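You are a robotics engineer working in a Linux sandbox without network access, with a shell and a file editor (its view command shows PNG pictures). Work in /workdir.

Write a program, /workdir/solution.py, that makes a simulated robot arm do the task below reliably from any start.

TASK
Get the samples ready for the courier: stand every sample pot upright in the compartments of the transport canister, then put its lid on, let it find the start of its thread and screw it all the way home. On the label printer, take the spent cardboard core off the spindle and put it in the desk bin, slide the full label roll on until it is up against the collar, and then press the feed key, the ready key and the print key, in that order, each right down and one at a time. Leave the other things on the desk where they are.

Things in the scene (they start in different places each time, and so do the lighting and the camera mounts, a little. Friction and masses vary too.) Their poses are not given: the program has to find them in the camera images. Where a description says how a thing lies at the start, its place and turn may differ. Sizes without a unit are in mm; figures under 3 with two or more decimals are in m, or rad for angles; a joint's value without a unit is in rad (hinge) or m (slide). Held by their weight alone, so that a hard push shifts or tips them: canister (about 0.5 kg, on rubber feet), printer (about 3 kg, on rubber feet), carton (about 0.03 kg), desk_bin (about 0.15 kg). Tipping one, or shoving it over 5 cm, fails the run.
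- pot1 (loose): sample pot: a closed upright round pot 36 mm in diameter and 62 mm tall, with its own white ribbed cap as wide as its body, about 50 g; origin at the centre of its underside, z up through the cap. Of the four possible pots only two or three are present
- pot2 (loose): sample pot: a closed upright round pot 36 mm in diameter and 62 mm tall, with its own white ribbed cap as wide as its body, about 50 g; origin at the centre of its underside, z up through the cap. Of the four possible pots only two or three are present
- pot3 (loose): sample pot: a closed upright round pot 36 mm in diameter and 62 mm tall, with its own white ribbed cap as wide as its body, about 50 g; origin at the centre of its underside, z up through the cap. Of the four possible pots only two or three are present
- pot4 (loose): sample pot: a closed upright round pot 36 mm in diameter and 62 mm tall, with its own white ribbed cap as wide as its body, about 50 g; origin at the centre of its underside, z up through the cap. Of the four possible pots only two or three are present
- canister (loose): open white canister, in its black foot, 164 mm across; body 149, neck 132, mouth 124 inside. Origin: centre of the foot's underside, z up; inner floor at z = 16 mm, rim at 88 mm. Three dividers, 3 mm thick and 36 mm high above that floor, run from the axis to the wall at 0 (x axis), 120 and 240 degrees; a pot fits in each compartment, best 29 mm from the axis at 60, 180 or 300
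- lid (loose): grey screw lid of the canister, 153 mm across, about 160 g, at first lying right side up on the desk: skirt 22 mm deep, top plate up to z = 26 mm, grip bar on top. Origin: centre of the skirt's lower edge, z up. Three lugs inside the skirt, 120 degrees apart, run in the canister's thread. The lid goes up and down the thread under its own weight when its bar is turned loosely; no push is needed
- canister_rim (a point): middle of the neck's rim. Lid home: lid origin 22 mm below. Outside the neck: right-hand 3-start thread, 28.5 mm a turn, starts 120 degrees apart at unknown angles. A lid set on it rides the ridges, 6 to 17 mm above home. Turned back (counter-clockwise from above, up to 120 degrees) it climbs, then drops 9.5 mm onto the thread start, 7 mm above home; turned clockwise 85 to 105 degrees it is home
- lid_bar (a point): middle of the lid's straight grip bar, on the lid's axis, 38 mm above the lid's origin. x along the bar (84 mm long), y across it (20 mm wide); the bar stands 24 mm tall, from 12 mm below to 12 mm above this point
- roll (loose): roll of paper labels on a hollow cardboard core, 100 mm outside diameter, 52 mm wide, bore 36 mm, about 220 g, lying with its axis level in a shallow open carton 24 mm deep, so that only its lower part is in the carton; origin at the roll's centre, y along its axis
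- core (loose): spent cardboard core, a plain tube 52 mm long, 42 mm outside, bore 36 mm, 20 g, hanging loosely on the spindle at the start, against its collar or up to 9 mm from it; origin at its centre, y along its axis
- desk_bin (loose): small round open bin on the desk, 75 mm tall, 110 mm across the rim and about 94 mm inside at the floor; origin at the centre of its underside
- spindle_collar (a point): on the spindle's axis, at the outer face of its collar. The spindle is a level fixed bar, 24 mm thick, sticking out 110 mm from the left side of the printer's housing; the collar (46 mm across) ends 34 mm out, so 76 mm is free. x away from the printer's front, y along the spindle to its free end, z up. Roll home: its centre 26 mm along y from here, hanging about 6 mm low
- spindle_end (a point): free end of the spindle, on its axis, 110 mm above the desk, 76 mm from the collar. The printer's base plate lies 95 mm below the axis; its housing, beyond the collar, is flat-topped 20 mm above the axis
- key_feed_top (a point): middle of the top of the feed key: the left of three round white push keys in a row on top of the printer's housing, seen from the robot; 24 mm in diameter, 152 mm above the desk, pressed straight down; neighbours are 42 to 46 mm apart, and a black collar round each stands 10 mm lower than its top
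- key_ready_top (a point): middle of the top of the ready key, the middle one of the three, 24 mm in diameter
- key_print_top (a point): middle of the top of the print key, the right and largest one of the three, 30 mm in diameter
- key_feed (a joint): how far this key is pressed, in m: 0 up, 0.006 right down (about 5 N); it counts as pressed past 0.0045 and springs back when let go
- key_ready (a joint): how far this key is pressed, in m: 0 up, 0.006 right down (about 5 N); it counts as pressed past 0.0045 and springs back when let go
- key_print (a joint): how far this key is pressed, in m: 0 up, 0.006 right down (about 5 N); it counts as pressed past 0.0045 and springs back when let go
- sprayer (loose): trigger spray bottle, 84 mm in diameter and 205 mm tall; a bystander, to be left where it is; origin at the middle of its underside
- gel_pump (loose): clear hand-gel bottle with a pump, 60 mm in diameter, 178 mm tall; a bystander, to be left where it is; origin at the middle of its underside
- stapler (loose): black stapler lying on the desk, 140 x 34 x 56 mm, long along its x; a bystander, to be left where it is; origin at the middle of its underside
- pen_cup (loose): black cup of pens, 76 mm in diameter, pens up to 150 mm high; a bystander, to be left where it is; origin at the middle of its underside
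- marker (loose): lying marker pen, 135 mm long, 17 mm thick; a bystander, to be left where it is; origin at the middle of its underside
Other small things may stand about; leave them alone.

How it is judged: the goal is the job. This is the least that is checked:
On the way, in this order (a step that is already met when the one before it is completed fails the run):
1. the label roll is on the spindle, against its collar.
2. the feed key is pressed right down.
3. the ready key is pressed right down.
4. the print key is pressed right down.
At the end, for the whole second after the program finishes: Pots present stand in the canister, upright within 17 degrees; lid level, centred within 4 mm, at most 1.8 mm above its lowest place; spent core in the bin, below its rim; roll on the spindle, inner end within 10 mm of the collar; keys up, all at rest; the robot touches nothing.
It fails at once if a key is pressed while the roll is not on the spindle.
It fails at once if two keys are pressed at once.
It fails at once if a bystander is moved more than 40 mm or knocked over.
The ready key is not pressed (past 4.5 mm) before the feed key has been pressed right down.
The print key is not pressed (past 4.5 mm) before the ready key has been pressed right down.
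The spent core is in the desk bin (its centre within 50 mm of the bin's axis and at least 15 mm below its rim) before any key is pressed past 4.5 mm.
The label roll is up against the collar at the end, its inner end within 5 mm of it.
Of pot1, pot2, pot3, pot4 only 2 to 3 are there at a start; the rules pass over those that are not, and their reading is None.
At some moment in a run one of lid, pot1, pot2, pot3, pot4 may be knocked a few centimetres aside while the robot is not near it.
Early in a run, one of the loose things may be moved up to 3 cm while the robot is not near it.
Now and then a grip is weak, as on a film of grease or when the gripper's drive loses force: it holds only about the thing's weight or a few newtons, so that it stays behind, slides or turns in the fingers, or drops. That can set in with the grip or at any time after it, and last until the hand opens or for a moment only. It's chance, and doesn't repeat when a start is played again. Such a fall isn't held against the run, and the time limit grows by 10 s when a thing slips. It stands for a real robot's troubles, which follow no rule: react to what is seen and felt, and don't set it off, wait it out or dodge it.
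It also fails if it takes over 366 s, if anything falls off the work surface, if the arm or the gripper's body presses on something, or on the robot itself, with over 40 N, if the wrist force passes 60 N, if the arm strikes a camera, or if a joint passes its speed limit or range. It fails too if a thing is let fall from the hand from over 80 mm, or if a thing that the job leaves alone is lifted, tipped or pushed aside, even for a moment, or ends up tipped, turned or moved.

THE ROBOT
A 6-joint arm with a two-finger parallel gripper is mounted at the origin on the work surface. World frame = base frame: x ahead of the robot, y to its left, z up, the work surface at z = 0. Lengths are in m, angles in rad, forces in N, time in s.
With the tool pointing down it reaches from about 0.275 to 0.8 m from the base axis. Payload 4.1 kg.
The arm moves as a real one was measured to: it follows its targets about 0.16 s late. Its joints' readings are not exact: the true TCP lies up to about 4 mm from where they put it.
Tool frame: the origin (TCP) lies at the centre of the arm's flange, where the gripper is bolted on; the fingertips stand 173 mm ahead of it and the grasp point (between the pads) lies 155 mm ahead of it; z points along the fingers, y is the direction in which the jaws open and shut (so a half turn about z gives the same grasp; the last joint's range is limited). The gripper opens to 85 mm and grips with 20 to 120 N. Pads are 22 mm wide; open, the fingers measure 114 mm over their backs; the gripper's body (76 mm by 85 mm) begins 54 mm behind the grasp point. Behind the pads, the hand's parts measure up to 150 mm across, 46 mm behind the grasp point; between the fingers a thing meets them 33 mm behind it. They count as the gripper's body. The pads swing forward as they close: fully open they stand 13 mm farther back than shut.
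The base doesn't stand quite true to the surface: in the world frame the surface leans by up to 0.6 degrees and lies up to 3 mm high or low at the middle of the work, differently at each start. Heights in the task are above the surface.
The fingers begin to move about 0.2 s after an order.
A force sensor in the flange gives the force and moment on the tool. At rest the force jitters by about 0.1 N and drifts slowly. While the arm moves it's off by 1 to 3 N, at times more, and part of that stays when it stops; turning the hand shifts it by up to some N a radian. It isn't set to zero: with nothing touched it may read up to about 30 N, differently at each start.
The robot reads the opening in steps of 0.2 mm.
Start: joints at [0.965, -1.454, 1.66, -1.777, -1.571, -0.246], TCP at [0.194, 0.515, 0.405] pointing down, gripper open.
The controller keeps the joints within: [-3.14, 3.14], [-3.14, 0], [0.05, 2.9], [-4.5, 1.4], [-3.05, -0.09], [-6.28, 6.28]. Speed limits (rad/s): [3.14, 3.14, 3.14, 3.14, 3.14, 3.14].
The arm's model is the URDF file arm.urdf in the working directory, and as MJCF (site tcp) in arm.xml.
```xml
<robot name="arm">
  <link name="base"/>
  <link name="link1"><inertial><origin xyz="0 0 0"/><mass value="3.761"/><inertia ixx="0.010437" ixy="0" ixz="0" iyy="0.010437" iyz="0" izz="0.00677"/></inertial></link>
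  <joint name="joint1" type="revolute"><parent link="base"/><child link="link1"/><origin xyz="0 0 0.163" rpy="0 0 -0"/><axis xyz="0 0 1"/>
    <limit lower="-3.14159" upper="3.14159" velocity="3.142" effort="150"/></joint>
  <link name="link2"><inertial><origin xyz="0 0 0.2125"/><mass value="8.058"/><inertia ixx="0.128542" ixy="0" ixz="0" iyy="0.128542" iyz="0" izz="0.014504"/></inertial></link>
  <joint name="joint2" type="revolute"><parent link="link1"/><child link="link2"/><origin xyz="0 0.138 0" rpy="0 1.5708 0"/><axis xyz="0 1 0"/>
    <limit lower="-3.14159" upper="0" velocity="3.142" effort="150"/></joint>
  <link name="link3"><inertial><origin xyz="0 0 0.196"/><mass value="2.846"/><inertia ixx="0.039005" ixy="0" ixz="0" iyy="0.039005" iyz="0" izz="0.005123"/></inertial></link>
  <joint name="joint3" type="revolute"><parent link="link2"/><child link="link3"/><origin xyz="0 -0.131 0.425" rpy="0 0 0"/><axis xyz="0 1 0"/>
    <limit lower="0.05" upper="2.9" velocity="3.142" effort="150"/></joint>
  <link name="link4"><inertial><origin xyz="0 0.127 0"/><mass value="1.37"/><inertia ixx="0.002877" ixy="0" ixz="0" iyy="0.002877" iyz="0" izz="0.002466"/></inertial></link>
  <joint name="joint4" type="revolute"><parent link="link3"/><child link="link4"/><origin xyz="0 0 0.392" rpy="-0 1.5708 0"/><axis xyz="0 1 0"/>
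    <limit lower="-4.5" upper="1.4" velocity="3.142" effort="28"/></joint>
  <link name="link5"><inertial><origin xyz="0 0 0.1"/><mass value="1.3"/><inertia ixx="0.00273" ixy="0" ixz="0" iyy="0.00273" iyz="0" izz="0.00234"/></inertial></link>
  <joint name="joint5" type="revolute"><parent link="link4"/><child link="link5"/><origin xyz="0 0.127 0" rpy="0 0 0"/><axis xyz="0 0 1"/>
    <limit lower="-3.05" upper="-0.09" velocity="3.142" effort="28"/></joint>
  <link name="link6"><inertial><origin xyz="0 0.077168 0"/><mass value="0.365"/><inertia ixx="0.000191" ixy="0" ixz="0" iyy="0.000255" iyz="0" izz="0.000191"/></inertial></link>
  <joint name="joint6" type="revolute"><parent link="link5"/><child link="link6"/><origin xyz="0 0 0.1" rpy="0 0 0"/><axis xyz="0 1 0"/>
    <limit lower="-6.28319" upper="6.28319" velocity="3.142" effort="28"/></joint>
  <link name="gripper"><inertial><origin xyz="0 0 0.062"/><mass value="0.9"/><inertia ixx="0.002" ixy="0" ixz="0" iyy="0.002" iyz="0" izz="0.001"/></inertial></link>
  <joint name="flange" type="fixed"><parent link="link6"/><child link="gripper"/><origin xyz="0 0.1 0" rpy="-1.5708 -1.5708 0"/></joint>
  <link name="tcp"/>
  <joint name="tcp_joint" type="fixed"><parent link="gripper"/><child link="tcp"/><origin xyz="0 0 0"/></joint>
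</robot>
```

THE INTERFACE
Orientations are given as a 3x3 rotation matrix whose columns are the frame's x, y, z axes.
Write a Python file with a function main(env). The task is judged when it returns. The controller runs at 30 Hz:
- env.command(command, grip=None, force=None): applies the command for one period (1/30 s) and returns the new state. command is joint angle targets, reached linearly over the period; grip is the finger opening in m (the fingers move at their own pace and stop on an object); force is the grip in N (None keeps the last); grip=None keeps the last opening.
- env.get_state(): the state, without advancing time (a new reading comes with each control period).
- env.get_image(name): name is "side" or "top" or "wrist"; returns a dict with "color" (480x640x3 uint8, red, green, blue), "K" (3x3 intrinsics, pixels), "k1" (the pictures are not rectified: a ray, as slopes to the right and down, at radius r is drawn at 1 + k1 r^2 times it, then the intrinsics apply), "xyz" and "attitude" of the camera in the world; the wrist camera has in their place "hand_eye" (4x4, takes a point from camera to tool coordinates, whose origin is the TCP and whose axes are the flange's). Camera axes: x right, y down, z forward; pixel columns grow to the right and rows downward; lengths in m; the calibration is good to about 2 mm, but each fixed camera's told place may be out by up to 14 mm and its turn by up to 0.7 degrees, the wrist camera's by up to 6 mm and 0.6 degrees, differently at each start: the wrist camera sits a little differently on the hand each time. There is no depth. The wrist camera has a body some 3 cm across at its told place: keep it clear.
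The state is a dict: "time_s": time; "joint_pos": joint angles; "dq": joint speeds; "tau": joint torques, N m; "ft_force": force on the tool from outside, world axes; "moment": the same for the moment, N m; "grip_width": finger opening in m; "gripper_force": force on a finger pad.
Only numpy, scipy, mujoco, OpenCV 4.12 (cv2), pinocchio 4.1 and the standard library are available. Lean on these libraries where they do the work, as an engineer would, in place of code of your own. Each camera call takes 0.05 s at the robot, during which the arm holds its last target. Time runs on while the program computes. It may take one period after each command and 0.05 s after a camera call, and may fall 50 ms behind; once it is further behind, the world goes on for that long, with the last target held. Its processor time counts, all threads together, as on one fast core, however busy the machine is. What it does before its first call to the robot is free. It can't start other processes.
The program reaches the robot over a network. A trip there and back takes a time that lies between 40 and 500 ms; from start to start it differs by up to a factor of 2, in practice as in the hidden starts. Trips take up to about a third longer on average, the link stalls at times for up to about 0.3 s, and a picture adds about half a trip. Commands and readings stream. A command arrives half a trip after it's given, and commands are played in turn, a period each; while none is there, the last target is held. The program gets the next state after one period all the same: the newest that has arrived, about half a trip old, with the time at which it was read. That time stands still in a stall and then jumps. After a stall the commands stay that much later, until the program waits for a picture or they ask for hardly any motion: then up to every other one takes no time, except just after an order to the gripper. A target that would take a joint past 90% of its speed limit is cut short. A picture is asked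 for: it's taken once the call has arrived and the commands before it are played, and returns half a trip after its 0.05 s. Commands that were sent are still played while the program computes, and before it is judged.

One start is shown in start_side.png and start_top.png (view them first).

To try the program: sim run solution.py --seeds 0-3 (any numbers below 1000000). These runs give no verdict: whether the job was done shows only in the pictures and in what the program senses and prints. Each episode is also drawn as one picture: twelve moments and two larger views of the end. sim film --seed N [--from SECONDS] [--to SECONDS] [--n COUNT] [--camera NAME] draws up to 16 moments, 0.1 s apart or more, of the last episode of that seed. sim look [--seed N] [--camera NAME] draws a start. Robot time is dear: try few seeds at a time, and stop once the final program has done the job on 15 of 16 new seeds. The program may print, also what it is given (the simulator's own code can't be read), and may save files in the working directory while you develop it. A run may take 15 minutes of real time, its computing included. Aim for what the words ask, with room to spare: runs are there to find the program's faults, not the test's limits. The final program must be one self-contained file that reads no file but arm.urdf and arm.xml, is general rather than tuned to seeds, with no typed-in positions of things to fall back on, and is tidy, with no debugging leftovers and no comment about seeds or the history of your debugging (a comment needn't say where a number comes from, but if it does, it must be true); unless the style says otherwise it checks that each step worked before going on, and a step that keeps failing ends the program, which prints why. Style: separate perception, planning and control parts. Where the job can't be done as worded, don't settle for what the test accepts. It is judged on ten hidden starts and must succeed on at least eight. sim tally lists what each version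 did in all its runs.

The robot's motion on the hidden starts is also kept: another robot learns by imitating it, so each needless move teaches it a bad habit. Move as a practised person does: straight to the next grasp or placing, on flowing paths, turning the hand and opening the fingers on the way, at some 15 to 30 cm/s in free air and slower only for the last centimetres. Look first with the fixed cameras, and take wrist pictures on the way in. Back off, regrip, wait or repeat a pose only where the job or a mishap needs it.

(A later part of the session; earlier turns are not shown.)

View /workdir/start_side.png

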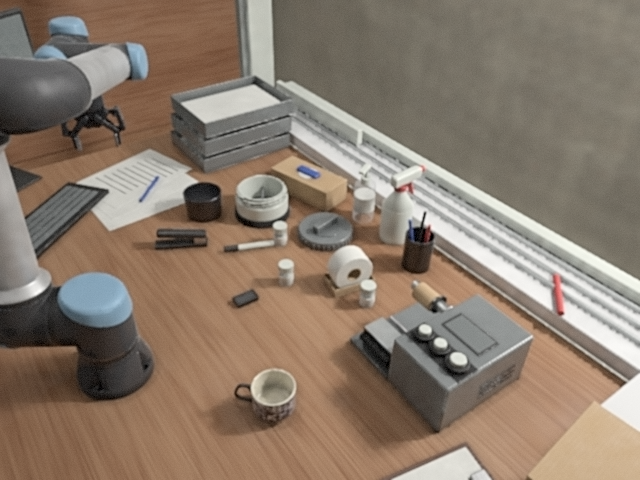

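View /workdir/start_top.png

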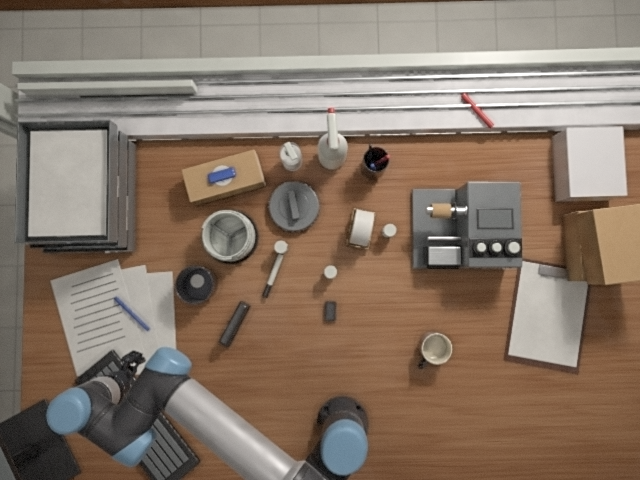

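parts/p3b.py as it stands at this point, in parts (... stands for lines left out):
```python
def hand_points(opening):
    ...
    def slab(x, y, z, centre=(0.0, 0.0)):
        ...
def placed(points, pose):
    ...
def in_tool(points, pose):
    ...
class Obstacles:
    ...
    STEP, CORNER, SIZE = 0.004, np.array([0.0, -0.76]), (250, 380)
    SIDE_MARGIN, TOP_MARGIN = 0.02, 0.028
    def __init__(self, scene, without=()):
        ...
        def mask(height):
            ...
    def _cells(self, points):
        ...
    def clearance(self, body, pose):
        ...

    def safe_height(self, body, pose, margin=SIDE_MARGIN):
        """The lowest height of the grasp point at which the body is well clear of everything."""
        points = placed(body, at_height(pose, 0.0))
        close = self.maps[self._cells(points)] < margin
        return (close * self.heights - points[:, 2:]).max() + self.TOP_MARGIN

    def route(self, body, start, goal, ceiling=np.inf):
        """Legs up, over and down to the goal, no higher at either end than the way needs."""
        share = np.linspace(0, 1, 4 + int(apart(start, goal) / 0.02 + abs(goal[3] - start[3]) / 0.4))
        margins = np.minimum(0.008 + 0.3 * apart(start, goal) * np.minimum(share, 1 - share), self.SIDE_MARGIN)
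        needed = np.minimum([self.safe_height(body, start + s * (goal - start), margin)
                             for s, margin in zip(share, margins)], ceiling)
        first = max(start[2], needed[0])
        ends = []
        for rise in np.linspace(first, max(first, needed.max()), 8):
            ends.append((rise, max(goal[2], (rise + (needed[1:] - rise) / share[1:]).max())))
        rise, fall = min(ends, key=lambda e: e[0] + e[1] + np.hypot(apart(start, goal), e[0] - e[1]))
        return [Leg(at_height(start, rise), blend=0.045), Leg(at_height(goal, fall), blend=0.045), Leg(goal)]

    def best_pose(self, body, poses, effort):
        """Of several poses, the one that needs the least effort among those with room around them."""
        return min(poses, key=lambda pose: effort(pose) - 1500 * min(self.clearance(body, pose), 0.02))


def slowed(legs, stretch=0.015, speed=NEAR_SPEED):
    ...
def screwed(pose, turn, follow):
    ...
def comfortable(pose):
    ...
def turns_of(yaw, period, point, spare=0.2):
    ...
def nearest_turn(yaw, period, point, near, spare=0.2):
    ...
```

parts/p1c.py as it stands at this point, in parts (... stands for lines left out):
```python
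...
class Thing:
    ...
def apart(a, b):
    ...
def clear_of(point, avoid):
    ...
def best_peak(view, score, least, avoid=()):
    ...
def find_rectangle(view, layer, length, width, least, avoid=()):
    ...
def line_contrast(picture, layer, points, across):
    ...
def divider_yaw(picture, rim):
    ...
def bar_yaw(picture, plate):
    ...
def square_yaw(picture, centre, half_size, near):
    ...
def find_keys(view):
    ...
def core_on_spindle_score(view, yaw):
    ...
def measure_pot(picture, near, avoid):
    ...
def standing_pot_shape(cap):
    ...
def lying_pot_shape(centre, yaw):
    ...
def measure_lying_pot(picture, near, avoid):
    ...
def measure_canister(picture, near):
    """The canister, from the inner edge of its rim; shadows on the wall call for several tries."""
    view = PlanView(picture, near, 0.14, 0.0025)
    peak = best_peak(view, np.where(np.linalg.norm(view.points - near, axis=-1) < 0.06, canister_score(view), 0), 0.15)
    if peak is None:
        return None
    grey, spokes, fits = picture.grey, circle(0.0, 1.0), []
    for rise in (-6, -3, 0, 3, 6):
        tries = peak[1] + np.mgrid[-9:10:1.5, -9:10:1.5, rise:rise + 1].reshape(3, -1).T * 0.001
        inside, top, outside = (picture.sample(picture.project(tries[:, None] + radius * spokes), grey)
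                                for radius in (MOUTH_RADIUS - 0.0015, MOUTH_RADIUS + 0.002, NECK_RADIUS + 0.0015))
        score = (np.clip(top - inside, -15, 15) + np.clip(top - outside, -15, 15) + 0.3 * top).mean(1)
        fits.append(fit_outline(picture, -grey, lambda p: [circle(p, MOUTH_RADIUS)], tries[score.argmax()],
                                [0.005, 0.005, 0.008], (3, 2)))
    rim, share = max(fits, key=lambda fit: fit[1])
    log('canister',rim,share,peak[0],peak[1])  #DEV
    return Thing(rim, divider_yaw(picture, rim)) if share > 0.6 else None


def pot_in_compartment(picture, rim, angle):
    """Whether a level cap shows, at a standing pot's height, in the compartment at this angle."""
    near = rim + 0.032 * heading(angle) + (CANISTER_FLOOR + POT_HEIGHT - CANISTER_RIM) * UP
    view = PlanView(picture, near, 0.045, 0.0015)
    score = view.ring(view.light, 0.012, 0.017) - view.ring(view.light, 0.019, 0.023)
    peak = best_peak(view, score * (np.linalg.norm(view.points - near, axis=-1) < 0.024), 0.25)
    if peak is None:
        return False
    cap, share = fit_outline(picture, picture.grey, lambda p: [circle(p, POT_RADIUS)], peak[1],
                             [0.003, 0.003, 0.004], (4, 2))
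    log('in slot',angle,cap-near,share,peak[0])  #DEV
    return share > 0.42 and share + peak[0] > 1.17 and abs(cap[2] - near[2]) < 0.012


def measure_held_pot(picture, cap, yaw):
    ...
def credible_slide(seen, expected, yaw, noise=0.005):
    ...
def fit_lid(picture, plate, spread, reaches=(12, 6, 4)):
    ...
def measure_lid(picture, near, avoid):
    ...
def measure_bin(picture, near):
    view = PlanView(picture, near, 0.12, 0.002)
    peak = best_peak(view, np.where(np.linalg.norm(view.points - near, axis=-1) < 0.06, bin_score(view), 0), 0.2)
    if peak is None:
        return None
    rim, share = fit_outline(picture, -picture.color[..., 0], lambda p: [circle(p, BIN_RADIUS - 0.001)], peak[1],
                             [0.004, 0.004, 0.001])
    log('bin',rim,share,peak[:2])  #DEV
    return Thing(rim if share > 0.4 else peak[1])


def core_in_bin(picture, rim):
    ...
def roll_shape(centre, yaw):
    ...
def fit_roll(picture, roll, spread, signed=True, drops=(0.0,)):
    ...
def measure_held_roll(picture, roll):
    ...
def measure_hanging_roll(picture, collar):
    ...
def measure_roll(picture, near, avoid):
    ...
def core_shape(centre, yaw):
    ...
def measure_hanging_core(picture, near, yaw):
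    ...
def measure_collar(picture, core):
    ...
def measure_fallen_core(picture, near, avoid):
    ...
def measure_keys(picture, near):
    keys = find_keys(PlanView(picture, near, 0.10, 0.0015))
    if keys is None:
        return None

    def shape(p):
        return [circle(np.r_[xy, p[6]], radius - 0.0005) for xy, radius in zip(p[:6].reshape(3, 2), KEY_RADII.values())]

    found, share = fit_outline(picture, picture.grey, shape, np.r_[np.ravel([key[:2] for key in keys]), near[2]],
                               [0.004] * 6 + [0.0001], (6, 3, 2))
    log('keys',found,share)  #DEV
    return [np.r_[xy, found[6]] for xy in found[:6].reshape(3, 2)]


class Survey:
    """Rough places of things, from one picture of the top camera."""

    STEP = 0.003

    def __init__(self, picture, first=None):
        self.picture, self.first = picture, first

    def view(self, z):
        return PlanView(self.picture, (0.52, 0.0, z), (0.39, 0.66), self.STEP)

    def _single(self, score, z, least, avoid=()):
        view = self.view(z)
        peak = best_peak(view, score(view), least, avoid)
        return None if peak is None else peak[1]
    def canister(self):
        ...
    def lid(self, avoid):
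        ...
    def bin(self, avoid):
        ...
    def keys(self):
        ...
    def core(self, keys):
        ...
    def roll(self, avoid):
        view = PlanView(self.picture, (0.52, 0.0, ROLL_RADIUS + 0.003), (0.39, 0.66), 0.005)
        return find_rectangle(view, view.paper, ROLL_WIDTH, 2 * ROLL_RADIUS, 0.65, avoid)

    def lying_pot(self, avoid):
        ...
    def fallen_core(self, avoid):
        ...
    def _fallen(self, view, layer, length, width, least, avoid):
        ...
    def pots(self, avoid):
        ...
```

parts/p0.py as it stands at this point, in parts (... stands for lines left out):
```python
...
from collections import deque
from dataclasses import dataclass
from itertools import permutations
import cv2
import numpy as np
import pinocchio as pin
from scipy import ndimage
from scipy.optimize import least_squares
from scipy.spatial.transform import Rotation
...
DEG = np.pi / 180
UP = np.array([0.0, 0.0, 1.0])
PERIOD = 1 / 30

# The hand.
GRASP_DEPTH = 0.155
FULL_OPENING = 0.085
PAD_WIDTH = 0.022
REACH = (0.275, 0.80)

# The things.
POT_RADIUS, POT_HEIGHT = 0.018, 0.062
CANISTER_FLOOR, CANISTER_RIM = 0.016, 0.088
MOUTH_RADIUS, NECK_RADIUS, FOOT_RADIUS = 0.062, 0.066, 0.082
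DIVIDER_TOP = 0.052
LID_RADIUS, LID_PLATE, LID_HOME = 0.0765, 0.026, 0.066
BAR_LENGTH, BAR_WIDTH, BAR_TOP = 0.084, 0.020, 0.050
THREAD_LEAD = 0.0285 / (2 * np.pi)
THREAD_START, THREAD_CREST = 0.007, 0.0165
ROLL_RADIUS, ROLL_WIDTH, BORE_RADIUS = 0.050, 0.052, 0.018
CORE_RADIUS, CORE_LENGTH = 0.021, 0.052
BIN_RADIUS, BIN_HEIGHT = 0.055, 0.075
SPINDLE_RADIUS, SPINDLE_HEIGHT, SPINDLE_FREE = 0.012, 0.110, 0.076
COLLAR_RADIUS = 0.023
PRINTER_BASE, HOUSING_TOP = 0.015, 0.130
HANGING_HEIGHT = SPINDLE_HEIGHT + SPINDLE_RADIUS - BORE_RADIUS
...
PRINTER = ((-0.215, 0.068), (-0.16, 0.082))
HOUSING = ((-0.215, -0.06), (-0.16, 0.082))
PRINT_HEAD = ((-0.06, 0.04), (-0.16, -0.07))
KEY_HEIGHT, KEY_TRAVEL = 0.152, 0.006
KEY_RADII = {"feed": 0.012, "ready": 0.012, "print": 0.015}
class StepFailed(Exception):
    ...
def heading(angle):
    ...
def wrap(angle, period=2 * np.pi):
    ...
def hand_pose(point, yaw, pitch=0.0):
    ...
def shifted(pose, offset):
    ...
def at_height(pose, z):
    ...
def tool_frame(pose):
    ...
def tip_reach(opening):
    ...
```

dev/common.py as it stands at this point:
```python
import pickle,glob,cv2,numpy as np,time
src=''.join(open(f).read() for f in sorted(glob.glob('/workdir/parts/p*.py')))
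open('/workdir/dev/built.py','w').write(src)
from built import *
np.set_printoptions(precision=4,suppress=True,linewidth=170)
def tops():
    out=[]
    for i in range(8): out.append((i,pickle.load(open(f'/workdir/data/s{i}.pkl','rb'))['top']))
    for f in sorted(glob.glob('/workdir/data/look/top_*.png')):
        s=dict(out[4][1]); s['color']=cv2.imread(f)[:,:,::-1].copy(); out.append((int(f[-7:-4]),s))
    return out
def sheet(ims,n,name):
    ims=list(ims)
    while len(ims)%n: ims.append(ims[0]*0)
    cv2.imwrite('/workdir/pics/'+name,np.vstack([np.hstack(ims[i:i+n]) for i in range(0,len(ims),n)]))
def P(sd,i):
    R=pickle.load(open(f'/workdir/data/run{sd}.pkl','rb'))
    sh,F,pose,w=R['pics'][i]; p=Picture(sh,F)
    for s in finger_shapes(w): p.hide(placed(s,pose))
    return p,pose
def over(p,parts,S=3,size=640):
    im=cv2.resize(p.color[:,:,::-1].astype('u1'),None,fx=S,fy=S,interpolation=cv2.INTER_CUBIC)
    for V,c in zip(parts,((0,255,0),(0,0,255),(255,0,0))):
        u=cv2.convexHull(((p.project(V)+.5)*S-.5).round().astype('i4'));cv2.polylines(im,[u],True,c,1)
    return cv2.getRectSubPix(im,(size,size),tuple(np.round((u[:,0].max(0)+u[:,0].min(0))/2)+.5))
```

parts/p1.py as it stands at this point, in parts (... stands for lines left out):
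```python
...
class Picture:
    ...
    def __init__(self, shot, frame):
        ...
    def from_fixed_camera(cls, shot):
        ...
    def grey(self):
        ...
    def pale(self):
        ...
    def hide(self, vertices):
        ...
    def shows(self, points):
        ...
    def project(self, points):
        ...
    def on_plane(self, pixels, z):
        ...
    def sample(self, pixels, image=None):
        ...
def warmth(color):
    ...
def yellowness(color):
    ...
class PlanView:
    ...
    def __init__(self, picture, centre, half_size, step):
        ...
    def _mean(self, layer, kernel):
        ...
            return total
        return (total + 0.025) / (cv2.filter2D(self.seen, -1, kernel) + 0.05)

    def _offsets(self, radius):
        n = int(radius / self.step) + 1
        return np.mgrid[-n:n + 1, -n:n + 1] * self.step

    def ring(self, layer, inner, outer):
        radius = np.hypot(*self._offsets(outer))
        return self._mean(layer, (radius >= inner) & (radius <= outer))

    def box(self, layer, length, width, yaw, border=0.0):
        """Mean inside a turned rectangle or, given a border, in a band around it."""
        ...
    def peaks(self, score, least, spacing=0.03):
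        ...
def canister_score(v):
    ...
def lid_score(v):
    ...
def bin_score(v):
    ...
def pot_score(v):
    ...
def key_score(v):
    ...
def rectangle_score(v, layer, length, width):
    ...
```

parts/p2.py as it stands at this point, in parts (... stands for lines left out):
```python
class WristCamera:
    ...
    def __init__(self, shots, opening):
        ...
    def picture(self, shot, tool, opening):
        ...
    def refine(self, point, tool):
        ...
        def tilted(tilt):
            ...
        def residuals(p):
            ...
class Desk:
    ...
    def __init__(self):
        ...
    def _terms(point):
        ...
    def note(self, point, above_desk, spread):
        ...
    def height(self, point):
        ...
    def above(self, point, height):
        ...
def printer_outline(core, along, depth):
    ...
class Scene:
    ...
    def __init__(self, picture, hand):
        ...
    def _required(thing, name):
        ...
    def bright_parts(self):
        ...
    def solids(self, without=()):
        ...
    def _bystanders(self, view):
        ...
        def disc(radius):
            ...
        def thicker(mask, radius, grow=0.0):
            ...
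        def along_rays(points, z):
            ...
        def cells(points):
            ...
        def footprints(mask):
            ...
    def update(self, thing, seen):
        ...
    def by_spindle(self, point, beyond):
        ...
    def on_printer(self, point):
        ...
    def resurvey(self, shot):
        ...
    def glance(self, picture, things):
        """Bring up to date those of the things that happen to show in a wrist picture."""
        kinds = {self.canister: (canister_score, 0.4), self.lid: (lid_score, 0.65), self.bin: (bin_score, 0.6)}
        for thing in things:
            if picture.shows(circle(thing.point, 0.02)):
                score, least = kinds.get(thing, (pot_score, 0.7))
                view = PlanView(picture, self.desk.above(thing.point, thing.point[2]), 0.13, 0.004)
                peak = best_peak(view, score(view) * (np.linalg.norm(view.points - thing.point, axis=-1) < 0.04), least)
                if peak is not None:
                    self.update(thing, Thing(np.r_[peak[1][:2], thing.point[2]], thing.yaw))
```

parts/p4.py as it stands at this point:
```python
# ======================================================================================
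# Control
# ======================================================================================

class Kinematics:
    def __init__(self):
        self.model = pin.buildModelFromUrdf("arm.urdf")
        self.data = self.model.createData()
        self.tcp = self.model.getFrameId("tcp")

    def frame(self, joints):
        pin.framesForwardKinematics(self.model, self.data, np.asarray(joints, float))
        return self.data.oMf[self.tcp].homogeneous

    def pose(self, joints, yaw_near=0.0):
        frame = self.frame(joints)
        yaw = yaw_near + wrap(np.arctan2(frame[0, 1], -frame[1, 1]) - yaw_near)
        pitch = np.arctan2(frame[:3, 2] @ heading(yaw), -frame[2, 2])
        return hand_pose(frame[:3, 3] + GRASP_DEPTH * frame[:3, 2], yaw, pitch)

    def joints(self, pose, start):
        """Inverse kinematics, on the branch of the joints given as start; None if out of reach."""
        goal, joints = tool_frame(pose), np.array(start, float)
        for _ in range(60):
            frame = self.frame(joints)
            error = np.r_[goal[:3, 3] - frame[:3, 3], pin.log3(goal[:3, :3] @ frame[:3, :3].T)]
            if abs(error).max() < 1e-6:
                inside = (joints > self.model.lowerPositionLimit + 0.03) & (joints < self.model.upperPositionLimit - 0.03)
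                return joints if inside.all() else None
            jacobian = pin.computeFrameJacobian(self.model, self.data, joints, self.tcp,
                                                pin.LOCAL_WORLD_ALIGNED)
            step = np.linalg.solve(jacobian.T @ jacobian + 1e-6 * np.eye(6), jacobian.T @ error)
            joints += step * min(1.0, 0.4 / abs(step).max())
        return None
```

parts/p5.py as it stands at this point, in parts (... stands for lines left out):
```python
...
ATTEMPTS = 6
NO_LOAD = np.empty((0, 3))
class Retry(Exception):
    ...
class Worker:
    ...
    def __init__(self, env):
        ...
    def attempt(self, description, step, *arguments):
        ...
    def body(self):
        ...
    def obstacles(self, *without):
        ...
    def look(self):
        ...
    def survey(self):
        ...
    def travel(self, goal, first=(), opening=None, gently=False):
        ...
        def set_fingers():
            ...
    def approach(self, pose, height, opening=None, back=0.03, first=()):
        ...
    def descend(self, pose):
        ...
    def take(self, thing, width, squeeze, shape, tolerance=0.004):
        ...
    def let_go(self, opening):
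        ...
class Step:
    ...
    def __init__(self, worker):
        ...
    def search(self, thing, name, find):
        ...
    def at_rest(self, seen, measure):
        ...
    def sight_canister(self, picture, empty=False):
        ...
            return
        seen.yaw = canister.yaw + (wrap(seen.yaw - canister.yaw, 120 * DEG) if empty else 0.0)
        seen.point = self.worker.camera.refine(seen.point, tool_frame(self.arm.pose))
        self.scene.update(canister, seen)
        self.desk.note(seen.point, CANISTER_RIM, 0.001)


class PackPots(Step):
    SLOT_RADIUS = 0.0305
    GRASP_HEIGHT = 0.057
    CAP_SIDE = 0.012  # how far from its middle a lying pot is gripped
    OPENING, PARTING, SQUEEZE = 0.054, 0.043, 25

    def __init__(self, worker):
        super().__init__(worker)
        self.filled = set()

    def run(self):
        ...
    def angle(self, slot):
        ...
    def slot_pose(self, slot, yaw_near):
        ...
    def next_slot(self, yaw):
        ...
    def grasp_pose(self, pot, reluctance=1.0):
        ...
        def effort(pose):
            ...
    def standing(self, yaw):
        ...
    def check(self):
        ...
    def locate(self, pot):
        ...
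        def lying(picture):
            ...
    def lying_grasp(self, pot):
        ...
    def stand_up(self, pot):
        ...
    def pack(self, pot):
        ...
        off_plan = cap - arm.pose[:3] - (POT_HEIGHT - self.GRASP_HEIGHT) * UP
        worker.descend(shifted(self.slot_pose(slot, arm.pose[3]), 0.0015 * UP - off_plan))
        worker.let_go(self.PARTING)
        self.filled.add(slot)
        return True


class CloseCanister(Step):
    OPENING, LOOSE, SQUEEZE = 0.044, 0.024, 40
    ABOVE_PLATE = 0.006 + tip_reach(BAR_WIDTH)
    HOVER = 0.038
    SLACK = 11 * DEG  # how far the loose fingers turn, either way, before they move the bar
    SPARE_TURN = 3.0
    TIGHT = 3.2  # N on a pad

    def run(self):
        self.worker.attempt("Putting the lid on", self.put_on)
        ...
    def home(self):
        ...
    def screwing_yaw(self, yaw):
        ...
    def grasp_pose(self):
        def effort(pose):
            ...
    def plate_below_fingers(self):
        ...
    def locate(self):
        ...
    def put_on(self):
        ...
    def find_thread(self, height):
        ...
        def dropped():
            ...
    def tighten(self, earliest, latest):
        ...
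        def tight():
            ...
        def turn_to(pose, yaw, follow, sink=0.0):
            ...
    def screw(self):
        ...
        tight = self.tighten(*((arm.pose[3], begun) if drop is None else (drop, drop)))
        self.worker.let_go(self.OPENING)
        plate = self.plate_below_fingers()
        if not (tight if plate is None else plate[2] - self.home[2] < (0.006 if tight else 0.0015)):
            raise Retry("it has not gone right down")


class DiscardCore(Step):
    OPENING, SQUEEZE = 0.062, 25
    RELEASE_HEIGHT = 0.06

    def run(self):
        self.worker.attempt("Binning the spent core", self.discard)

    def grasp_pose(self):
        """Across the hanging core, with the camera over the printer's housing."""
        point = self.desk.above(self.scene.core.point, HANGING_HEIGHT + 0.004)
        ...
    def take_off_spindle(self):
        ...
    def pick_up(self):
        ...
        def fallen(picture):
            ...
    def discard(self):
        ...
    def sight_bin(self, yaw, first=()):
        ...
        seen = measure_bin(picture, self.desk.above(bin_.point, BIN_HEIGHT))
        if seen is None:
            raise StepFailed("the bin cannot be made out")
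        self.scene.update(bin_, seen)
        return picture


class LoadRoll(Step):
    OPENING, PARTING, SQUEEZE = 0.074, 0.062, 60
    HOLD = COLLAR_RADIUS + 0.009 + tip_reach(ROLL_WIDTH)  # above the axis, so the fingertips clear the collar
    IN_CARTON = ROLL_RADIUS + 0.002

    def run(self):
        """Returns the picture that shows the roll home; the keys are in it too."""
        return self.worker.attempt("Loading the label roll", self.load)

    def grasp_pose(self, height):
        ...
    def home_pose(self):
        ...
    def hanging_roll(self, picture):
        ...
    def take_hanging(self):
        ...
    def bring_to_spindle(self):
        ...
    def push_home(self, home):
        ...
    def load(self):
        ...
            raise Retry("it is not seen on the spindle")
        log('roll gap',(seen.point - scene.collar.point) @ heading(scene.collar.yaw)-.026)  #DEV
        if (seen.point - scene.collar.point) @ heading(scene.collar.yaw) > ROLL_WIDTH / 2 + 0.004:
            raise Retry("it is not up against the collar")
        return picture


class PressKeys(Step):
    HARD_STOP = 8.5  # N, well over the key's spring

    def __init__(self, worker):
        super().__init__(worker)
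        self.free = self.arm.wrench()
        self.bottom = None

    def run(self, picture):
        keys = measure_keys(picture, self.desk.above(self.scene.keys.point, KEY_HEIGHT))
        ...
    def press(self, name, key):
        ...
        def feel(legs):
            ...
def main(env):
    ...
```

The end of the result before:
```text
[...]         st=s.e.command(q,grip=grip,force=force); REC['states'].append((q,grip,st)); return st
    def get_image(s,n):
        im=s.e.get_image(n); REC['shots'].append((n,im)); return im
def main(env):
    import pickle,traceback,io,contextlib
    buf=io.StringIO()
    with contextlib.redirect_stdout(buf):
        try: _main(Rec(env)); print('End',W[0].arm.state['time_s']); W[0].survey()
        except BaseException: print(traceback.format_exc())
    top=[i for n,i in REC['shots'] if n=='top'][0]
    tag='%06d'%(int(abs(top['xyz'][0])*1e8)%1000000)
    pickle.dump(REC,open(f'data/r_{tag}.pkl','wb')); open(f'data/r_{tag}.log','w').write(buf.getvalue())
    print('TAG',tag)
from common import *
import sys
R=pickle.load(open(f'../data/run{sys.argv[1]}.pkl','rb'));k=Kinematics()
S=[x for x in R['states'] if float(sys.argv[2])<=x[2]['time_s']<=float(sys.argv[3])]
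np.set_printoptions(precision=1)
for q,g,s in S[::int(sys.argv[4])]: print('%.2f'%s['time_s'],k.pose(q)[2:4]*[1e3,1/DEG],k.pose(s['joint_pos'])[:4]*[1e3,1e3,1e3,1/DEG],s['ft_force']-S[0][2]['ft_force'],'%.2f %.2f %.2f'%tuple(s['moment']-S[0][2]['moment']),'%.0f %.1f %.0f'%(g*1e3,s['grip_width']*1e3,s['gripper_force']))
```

```bash
cd /workdir; python - <<'E'
s=open('parts/p3b.py').read()
a=s.index('    def route(self'); b=s.index('    def best_pose')
new='''    def _bowed_route(self, body, start, goal, bow, ceiling):
        """Legs up, over and down, bowed to one side, and no higher at either end than the way needs."""
        distance, knots = apart(start, goal), np.linspace(0, 1, 5)
        sideways = bow * np.cross(UP, (goal - start)[:3]) / max(distance, 1e-6)

        def along(s):
            return shifted(start + s * (goal - start), np.interp(s, knots, 4 * knots * (1 - knots)) * sideways)

        share = np.linspace(0, 1, 4 + int((distance + abs(bow)) / 0.02 + abs(goal[3] - start[3]) / 0.4))
        margins = np.minimum(0.008 + 0.3 * distance * np.minimum(share, 1 - share), self.SIDE_MARGIN)
        needed = np.minimum([self.safe_height(body, along(s), margin) for s, margin in zip(share, margins)], ceiling)
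        first = max(start[2], needed[0])
        ends = [(rise, max(goal[2], (rise + (needed[1:] - rise) / share[1:]).max()))
                for rise in np.linspace(first, max(first, needed.max()), 8)]
        rise, fall = min(ends, key=lambda e: e[0] + e[1] + np.hypot(distance, e[0] - e[1]))
        over = [at_height(along(s), rise + s * (fall - rise)) for s in (knots if bow else (0, 1))]
        return [*(Leg(pose, blend=0.045) for pose in over), Leg(goal)]

    def route(self, body, start, goal, ceiling=np.inf):
        """Legs to the goal: straight over what is low, and round what is tall on the robot's side."""
        def length(legs):
            return np.linalg.norm(np.diff([start[:3], *(leg.pose[:3] for leg in legs)], axis=0), axis=1).sum()

        inwards, routes = np.sign(np.cross(start[:3], goal[:3])[2]), []
        for bow in np.arange(0, min(apart(start, goal) / 2, 0.15) + 0.001, 0.03):
            routes.append(self._bowed_route(body, start, goal, inwards * bow, ceiling))
            low = max(leg.pose[2] for leg in routes[-1]) < max(start[2], goal[2]) + 0.04
            if low or np.hypot(*(start + goal)[:2]) / 2 - bow < REACH[0] + 0.08:
                break
        return min(routes, key=length)

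'''
open('parts/p3b.py','w').write(s[:a]+new+s[b:])
E
cd dev; cat > t21.py <<'E'
from common import *
import built; built.log=lambda *a:None
start=Kinematics.__new__(Kinematics)
import os; os.chdir('/workdir'); h=Kinematics().pose([0.965, -1.454, 1.66, -1.777, -1.571, -0.246])
n=0;hi0=hi1=0;ims=[]
for sd,s in tops():
    p=Picture.from_fixed_camera(s); sc=Scene(p,h); ob=Obstacles(sc,[sc.lid])
    poses=[hand_pose(sc.lid.point+.024*UP,y) for y in turns_of(sc.lid.yaw,np.pi,sc.lid.point)]
    g=ob.best_pose(hand_points(.044),poses,lambda q:abs(q[3]))
    sk=sc.lid.point-.026*UP
    body=np.r_[hand_points(.02),in_tool(np.r_[circle(sk,LID_RADIUS,count=36),circle(sk,LID_RADIUS/2,count=12)],g)]
    goal=hand_pose([*sc.canister.point[:2],.154],g[3])
    a=ob._bowed_route(body,g,goal,0,np.inf); t=time.time(); b=ob.route(body,g,goal); t=time.time()-t
    za,zb=[max(l.pose[2] for l in r) for r in (a,b)]
    n+=1; hi0+=za>.24; hi1+=zb>.24
    if za>.24:
        pa,pb=timed_path(g,a),timed_path(g,b)
        print(sd,'%.3f %.3f'%(za,zb),len(b),'t %.0f ms'%(t*1e3),len(pa),len(pb),'clear %.3f %.3f'%tuple(min(ob.clearance(body,q) for q in x) for x in (pa,pb)),'ends %.3f %.3f'%(ob.clearance(body,g),ob.clearance(body,goal)))
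        if len(ims)<12:
            im=cv2.resize(s['color'][:,:,::-1],None,fx=2,fy=2)
            for u in (p.project(sc.bystanders[0][0]*[1,1,0])*2).astype(int): im[np.clip(u[1],0,959),np.clip(u[0],0,1279)]=(0,0,255)
            cv2.polylines(im,[(p.project(pb[:,:3]*[1,1,0])*2).astype('i4')],False,(0,255,0),2)
            im=im[180:620,280:900].copy(); cv2.putText(im,'%d %.2f'%(sd,zb),(5,25),0,.8,(255,0,0),2); ims.append(im)
print(n,hi0,hi1); sheet(ims,3,'a.png')
E
python t21.py
```

View /workdir/pics/a.png

```text
3 0.288 0.288 3 t 21 ms 89 89 clear 0.014 0.014 ends 0.030 0.014
106 0.288 0.168 6 t 7 ms 86 63 clear 0.014 0.014 ends 0.022 0.014
108 0.288 0.188 6 t 13 ms 88 68 clear 0.014 0.014 ends 0.033 0.014
112 0.288 0.179 6 t 18 ms 86 66 clear 0.014 0.014 ends 0.052 0.014
131 0.288 0.176 6 t 17 ms 96 76 clear 0.014 0.014 ends 0.061 0.014
142 0.288 0.178 6 t 21 ms 97 82 clear 0.014 0.014 ends 0.024 0.014
145 0.288 0.179 6 t 10 ms 89 67 clear 0.014 0.014 ends 0.026 0.014
146 0.311 0.176 6 t 12 ms 96 73 clear 0.014 0.014 ends 0.044 0.014
147 0.288 0.178 6 t 5 ms 76 57 clear 0.014 0.014 ends 0.022 0.014
149 0.288 0.168 6 t 5 ms 81 59 clear 0.014 0.014 ends 0.016 0.014
157 0.288 0.168 6 t 7 ms 86 63 clear 0.014 0.014 ends 0.030 0.014
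164 0.288 0.188 6 t 26 ms 88 74 clear 0.014 0.014 ends 0.028 0.014
165 0.288 0.188 6 t 9 ms 94 69 clear 0.014 0.014 ends 0.020 0.014
175 0.288 0.178 6 t 27 ms 99 84 clear 0.014 0.014 ends 0.040 0.014
176 0.330 0.180 6 t 7 ms 86 65 clear 0.014 0.014 ends 0.053 0.014
177 0.288 0.178 6 t 12 ms 102 83 clear 0.014 0.014 ends 0.035 0.014
178 0.314 0.314 3 t 34 ms 100 100 clear 0.014 0.014 ends 0.018 0.014
181 0.288 0.195 6 t 28 ms 94 81 clear 0.014 0.014 ends 0.028 0.014
185 0.320 0.202 6 t 25 ms 108 86 clear 0.006 0.006 ends 0.006 0.014
186 0.288 0.168 6 t 6 ms 85 62 clear 0.014 0.014 ends 0.041 0.014
188 0.288 0.198 6 t 22 ms 88 69 clear 0.014 0.014 ends 0.038 0.014
108 21 2
```

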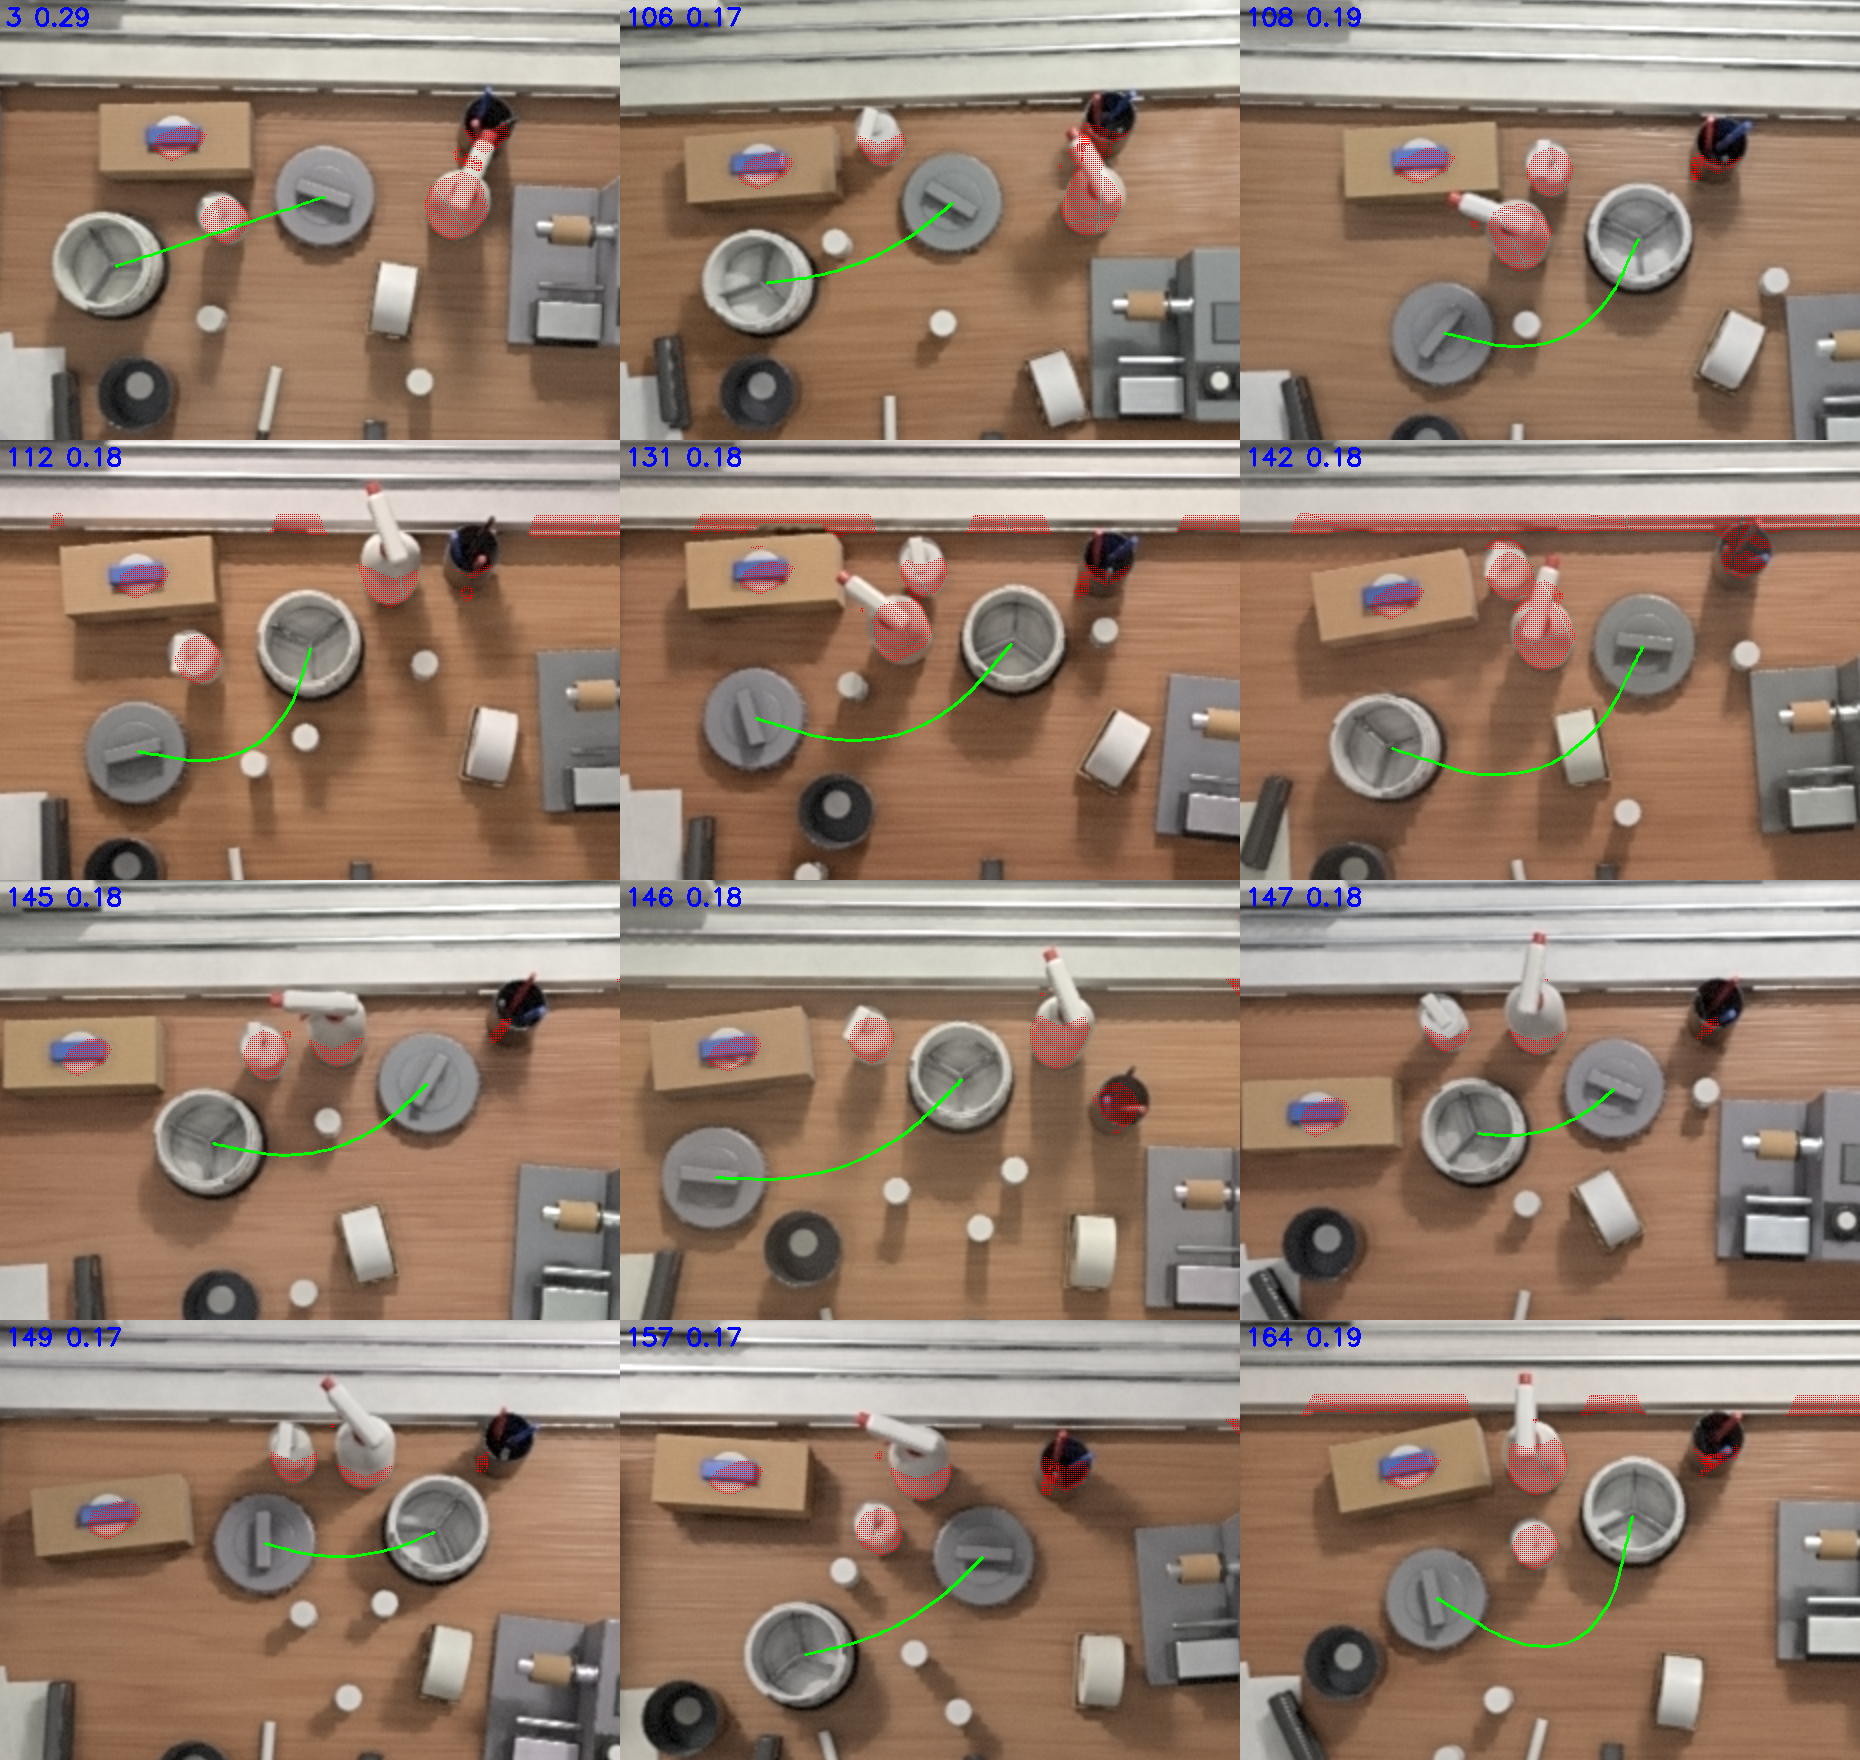

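```bash
cd /workdir; python - <<'E'
import re
def sub(f,a,b):
    s=open('parts/'+f).read(); assert s.count(a)==1,(f,a,s.count(a)); open('parts/'+f,'w').write(s.replace(a,b))
sub('p3b.py',"""        margins = np.minimum(0.008 + 0.3 * distance * np.minimum(share, 1 - share), self.SIDE_MARGIN)
""","""        widest = self.SIDE_MARGIN + abs(bow) / 10  # the lagging arm cuts curves
        margins = np.minimum(0.008 + 0.3 * distance * np.minimum(share, 1 - share), widest)
""")
sub('p1c.py',"""    STEP = 0.003

    def __init__(self, picture, first=None):""","""    def __init__(self, picture, first=None):""")
sub('p1c.py',"""    def view(self, z):
        return PlanView(self.picture, (0.52, 0.0, z), (0.39, 0.66), self.STEP)""","""    def view(self, z, step=0.003):
        return PlanView(self.picture, (*WORK_MIDDLE, z), WORK_HALF_SIZE, step)""")
sub('p1c.py',"PlanView(self.picture, (0.52, 0.0, ROLL_RADIUS + 0.003), (0.39, 0.66), 0.005)","self.view(ROLL_RADIUS + 0.003, step=0.005)")
sub('p0.py',"REACH = (0.275, 0.80)\n","REACH = (0.275, 0.80)\n\n# The part of the desk that is searched.\nWORK_MIDDLE, WORK_HALF_SIZE = (0.52, 0.0), (0.39, 0.66)\n")
E
cat > dev/build.py <<'E'
import glob,re,ast,collections
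src=''.join(open(f).read() for f in sorted(glob.glob('/workdir/parts/p*.py')))
src=''.join(l for l in src.splitlines(True) if '#DEV' not in l)
src=re.sub(r'\n{4,}','\n\n\n',src).rstrip()+'\n'
open('/workdir/solution.py','w').write(src)
L=src.splitlines()
for i,l in enumerate(L):
    if len(l)>120: print('long',i+1,l)
    if re.match(r'(def|class|@dataclass|# ===)',l) and not L[i-1].startswith(('@','#')) and (L[i-1] or (L[i-2] and not L[i-2].startswith('# ==='))): print('spacing',i+1,l)
words=collections.Counter(re.findall(r'\w+',src)); t=ast.parse(src)
for n in ast.walk(t):
    names=[n.name] if isinstance(n,(ast.FunctionDef,ast.ClassDef)) else [n.id] if isinstance(n,ast.Name) else [n.attr] if isinstance(n,ast.Attribute) and isinstance(n.ctx,ast.Store) else [n.asname or n.name] if isinstance(n,ast.alias) else []
    for x in names:
        if words[x]==1 and x not in dir(__builtins__): print('once',x)
    if isinstance(n,ast.FunctionDef):
        st={m.id for m in ast.walk(n) if isinstance(m,ast.Name) and isinstance(m.ctx,ast.Store)}|{a.arg for a in n.args.args}
        ld={m.id for m in ast.walk(n) if isinstance(m,ast.Name) and isinstance(m.ctx,ast.Load)}
        if st-ld-{'_','self'}: print('unused',n.name,st-ld)
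print(len(L),'lines',[w for w in ('REC','dbg','seed','DEV') if w in words])
E
python dev/build.py; grep -n "[^.]log(" solution.py
```

```text
long 360     sections = [(0.012, [(half - 0.001, tip), (half + 0.016, tip), (half - 0.001, tip - 0.05), (half + 0.02, tip - 0.05)]),
long 587     peak = best_peak(view, np.where(np.linalg.norm(view.points - near, axis=-1) < 0.09, lid_score(view), 0), 0.45, avoid)
long 608     return (view.wood * view.seen * inside * (view.light > 0.4)).sum() * view.step ** 2 > 0.15 * CORE_RADIUS * CORE_LENGTH
long 1194                 inside = (joints > self.model.lowerPositionLimit + 0.03) & (joints < self.model.upperPositionLimit - 0.03)
long 1521         seen = measure_pot(picture, self.desk.above(pot.point, POT_HEIGHT), taken) or self.at_rest(lying(picture), lying)
long 1523             self.search(pot, "sample pot", lambda survey: next(iter(survey.pots(taken)), None) or survey.lying_pot(taken))
long 1533         ways += [(middle, quarter * np.pi / 2, 0.0, POT_HEIGHT if quarter % 2 else 2 * POT_RADIUS) for quarter in range(4)]
long 1931             legs += [Leg(at_height(bottom, self.bottom + 0.002), NEAR_SPEED), Leg(at_height(bottom, self.bottom - 0.001), 0.02)]
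unused measure_keys {'share'}
once main
1955 lines []
```

```bash
cd /workdir; python - <<'E'
def sub(f,a,b):
    s=open('parts/'+f).read(); assert s.count(a)==1,(f,a,s.count(a)); open('parts/'+f,'w').write(s.replace(a,b))
sub('p1b.py',"(half + 0.016, tip), (half - 0.001, tip - 0.05)","(half + 0.016, tip),\n                         (half - 0.001, tip - 0.05)")
sub('p1.py',"    def ring(self, layer","""    def within(self, point, radius):
        return np.linalg.norm(self.points - point, axis=-1) < radius

    def ring(self, layer""")
sub('p1c.py',"np.where(np.linalg.norm(view.points - near, axis=-1) < 0.09, lid_score(view), 0)","lid_score(view) * view.within(near, 0.09)")
sub('p1c.py',"np.where(np.linalg.norm(view.points - near, axis=-1) < 0.06, canister_score(view), 0)","canister_score(view) * view.within(near, 0.06)")
sub('p1c.py',"np.where(np.linalg.norm(view.points - near, axis=-1) < 0.06, bin_score(view), 0)","bin_score(view) * view.within(near, 0.06)")
sub('p1c.py',"(np.linalg.norm(view.points - near, axis=-1) < 0.024)","view.within(near, 0.024)")
sub('p2.py',"(np.linalg.norm(view.points - thing.point, axis=-1) < 0.04)","view.within(thing.point, 0.04)")
sub('p1c.py',"    return (view.wood * view.seen * inside * (view.light > 0.4)).sum() * view.step ** 2 > 0.15","    cardboard_area = (view.wood * view.seen * inside * (view.light > 0.4)).sum() * view.step ** 2\n    return cardboard_area > 0.15")
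sub('p1c.py',"""    found, share = fit_outline(picture, picture.grey, shape, np.r_[np.ravel([key[:2] for key in keys]), near[2]],
                               [0.004] * 6 + [0.0001], (6, 3, 2))
    log('keys',found,share)""","""    found, _ = fit_outline(picture, picture.grey, shape, np.r_[np.ravel([key[:2] for key in keys]), near[2]],
                           [0.004] * 6 + [0.0001], (6, 3, 2))
    log('keys',found,_)""")
sub('p4.py',"""                inside = (joints > self.model.lowerPositionLimit + 0.03) & (joints < self.model.upperPositionLimit - 0.03)
                return joints if inside.all() else None""","""                room = np.minimum(joints - self.model.lowerPositionLimit, self.model.upperPositionLimit - joints)
                return joints if room.min() > 0.03 else None""")
sub('p4.py',"""self.tcp,
                                                pin.LOCAL""","self.tcp, pin.LOCAL")
sub('p5.py',"""        seen = measure_pot(picture, self.desk.above(pot.point, POT_HEIGHT), taken) or self.at_rest(lying(picture), lying)
        if seen is None:
            self.search(pot, "sample pot", lambda survey: next(iter(survey.pots(taken)), None) or survey.lying_pot(taken))
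""","""        def anywhere(survey):
            return next(iter(survey.pots(taken)), None) or survey.lying_pot(taken)

        seen = (measure_pot(picture, self.desk.above(pot.point, POT_HEIGHT), taken)
                or self.at_rest(lying(picture), lying))
        if seen is None:
            self.search(pot, "sample pot", anywhere)
""")
sub('p5.py',"2 * POT_RADIUS) for quarter in range(4)]","2 * POT_RADIUS)\n                 for quarter in range(4)]")
sub('p5.py',"NEAR_SPEED), Leg(at_height(bottom, self.bottom - 0.001)","NEAR_SPEED),\n                     Leg(at_height(bottom, self.bottom - 0.001)")
sub('p5.py',"class PackPots(Step):\n",'class PackPots(Step):\n    """Stand each sample pot in a compartment of the canister."""\n\n')
sub('p5.py',"class CloseCanister(Step):\n",'class CloseCanister(Step):\n    """Set the lid on, turn it back to the start of its thread, and screw it home."""\n\n')
sub('p5.py',"class DiscardCore(Step):\n",'class DiscardCore(Step):\n    """Draw the spent core off the spindle and put it in the bin."""\n\n')
sub('p5.py',"class LoadRoll(Step):\n",'class LoadRoll(Step):\n    """Slide the label roll onto the spindle, up against the collar."""\n\n')
sub('p5.py',"class PressKeys(Step):\n",'class PressKeys(Step):\n    """Press the feed, ready and print keys in turn."""\n\n')
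E
python dev/build.py; time sim run solution.py --seeds 300-307
```

```text
once main
1975 lines []
seed 300: ran (74.41 s, 1.25 s of it while the program computed)
  peaks (forces smoothed over 0.04 s; joint_speed as a share of its limit): {'wrist_N': 22.68, 'joint_speed': 0.37}
  printed:
    Done: samples packed, printer reloaded, keys pressed.
seed 301: ran (85.15 s, 1.29 s of it while the program computed)
  peaks (forces smoothed over 0.04 s; joint_speed as a share of its limit): {'wrist_N': 24.88, 'joint_speed': 0.64}
  printed:
    Done: samples packed, printer reloaded, keys pressed.
seed 302: ran (83.33 s, 1.62 s of it while the program computed)
  peaks (forces smoothed over 0.04 s; joint_speed as a share of its limit): {'wrist_N': 23.61, 'joint_speed': 0.55}
  printed:
    Packing a pot: the grip gave way.
    Done: samples packed, printer reloaded, keys pressed.
seed 303: ran (83.93 s, 1.39 s of it while the program computed)
  peaks (forces smoothed over 0.04 s; joint_speed as a share of its limit): {'wrist_N': 25.98, 'joint_speed': 0.64}
  printed:
    Done: samples packed, printer reloaded, keys pressed.
seed 304: ran (70.8 s, 1.31 s of it while the program computed)
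  peaks (forces smoothed over 0.04 s; joint_speed as a share of its limit): {'wrist_N': 18.66, 'joint_speed': 0.48}
  printed:
    Done: samples packed, printer reloaded, keys pressed.
seed 305: ran (68.33 s, 1.26 s of it while the program computed)
  peaks (forces smoothed over 0.04 s; joint_speed as a share of its limit): {'wrist_N': 22.69, 'joint_speed': 0.61}
  printed:
    Done: samples packed, printer reloaded, keys pressed.
seed 306: ran (97.07 s, 1.56 s of it while the program computed)
  peaks (forces smoothed over 0.04 s; joint_speed as a share of its limit): {'wrist_N': 23.32, 'joint_speed': 0.64}
  printed:
    Packing a pot: the fingers missed.
    Packing a pot: the grip gave way.
    Binning the spent core: the grip gave way.
    Done: samples packed, printer reloaded, keys pressed.
seed 307: ran (75.61 s, 1.23 s of it while the program computed)
  peaks (forces smoothed over 0.04 s; joint_speed as a share of its limit): {'wrist_N': 19.4, 'joint_speed': 0.53}
  printed:
    Done: samples packed, printer reloaded, keys pressed.
seed 300 drawn, picture: /workdir/pics/film_55_300.png
seed 301 drawn, picture: /workdir/pics/film_55_301.png
seed 302 drawn, picture: /workdir/pics/film_55_302.png
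seed 303 drawn, picture: /workdir/pics/film_55_303.png
seed 304 drawn, picture: /workdir/pics/film_55_304.png
seed 305 drawn, picture: /workdir/pics/film_55_305.png
seed 306 drawn, picture: /workdir/pics/film_55_306.png
seed 307 drawn, picture: /workdir/pics/film_55_307.png
8 run

real	8m4.191s
user	0m0.054s
sys	0m0.013s
```

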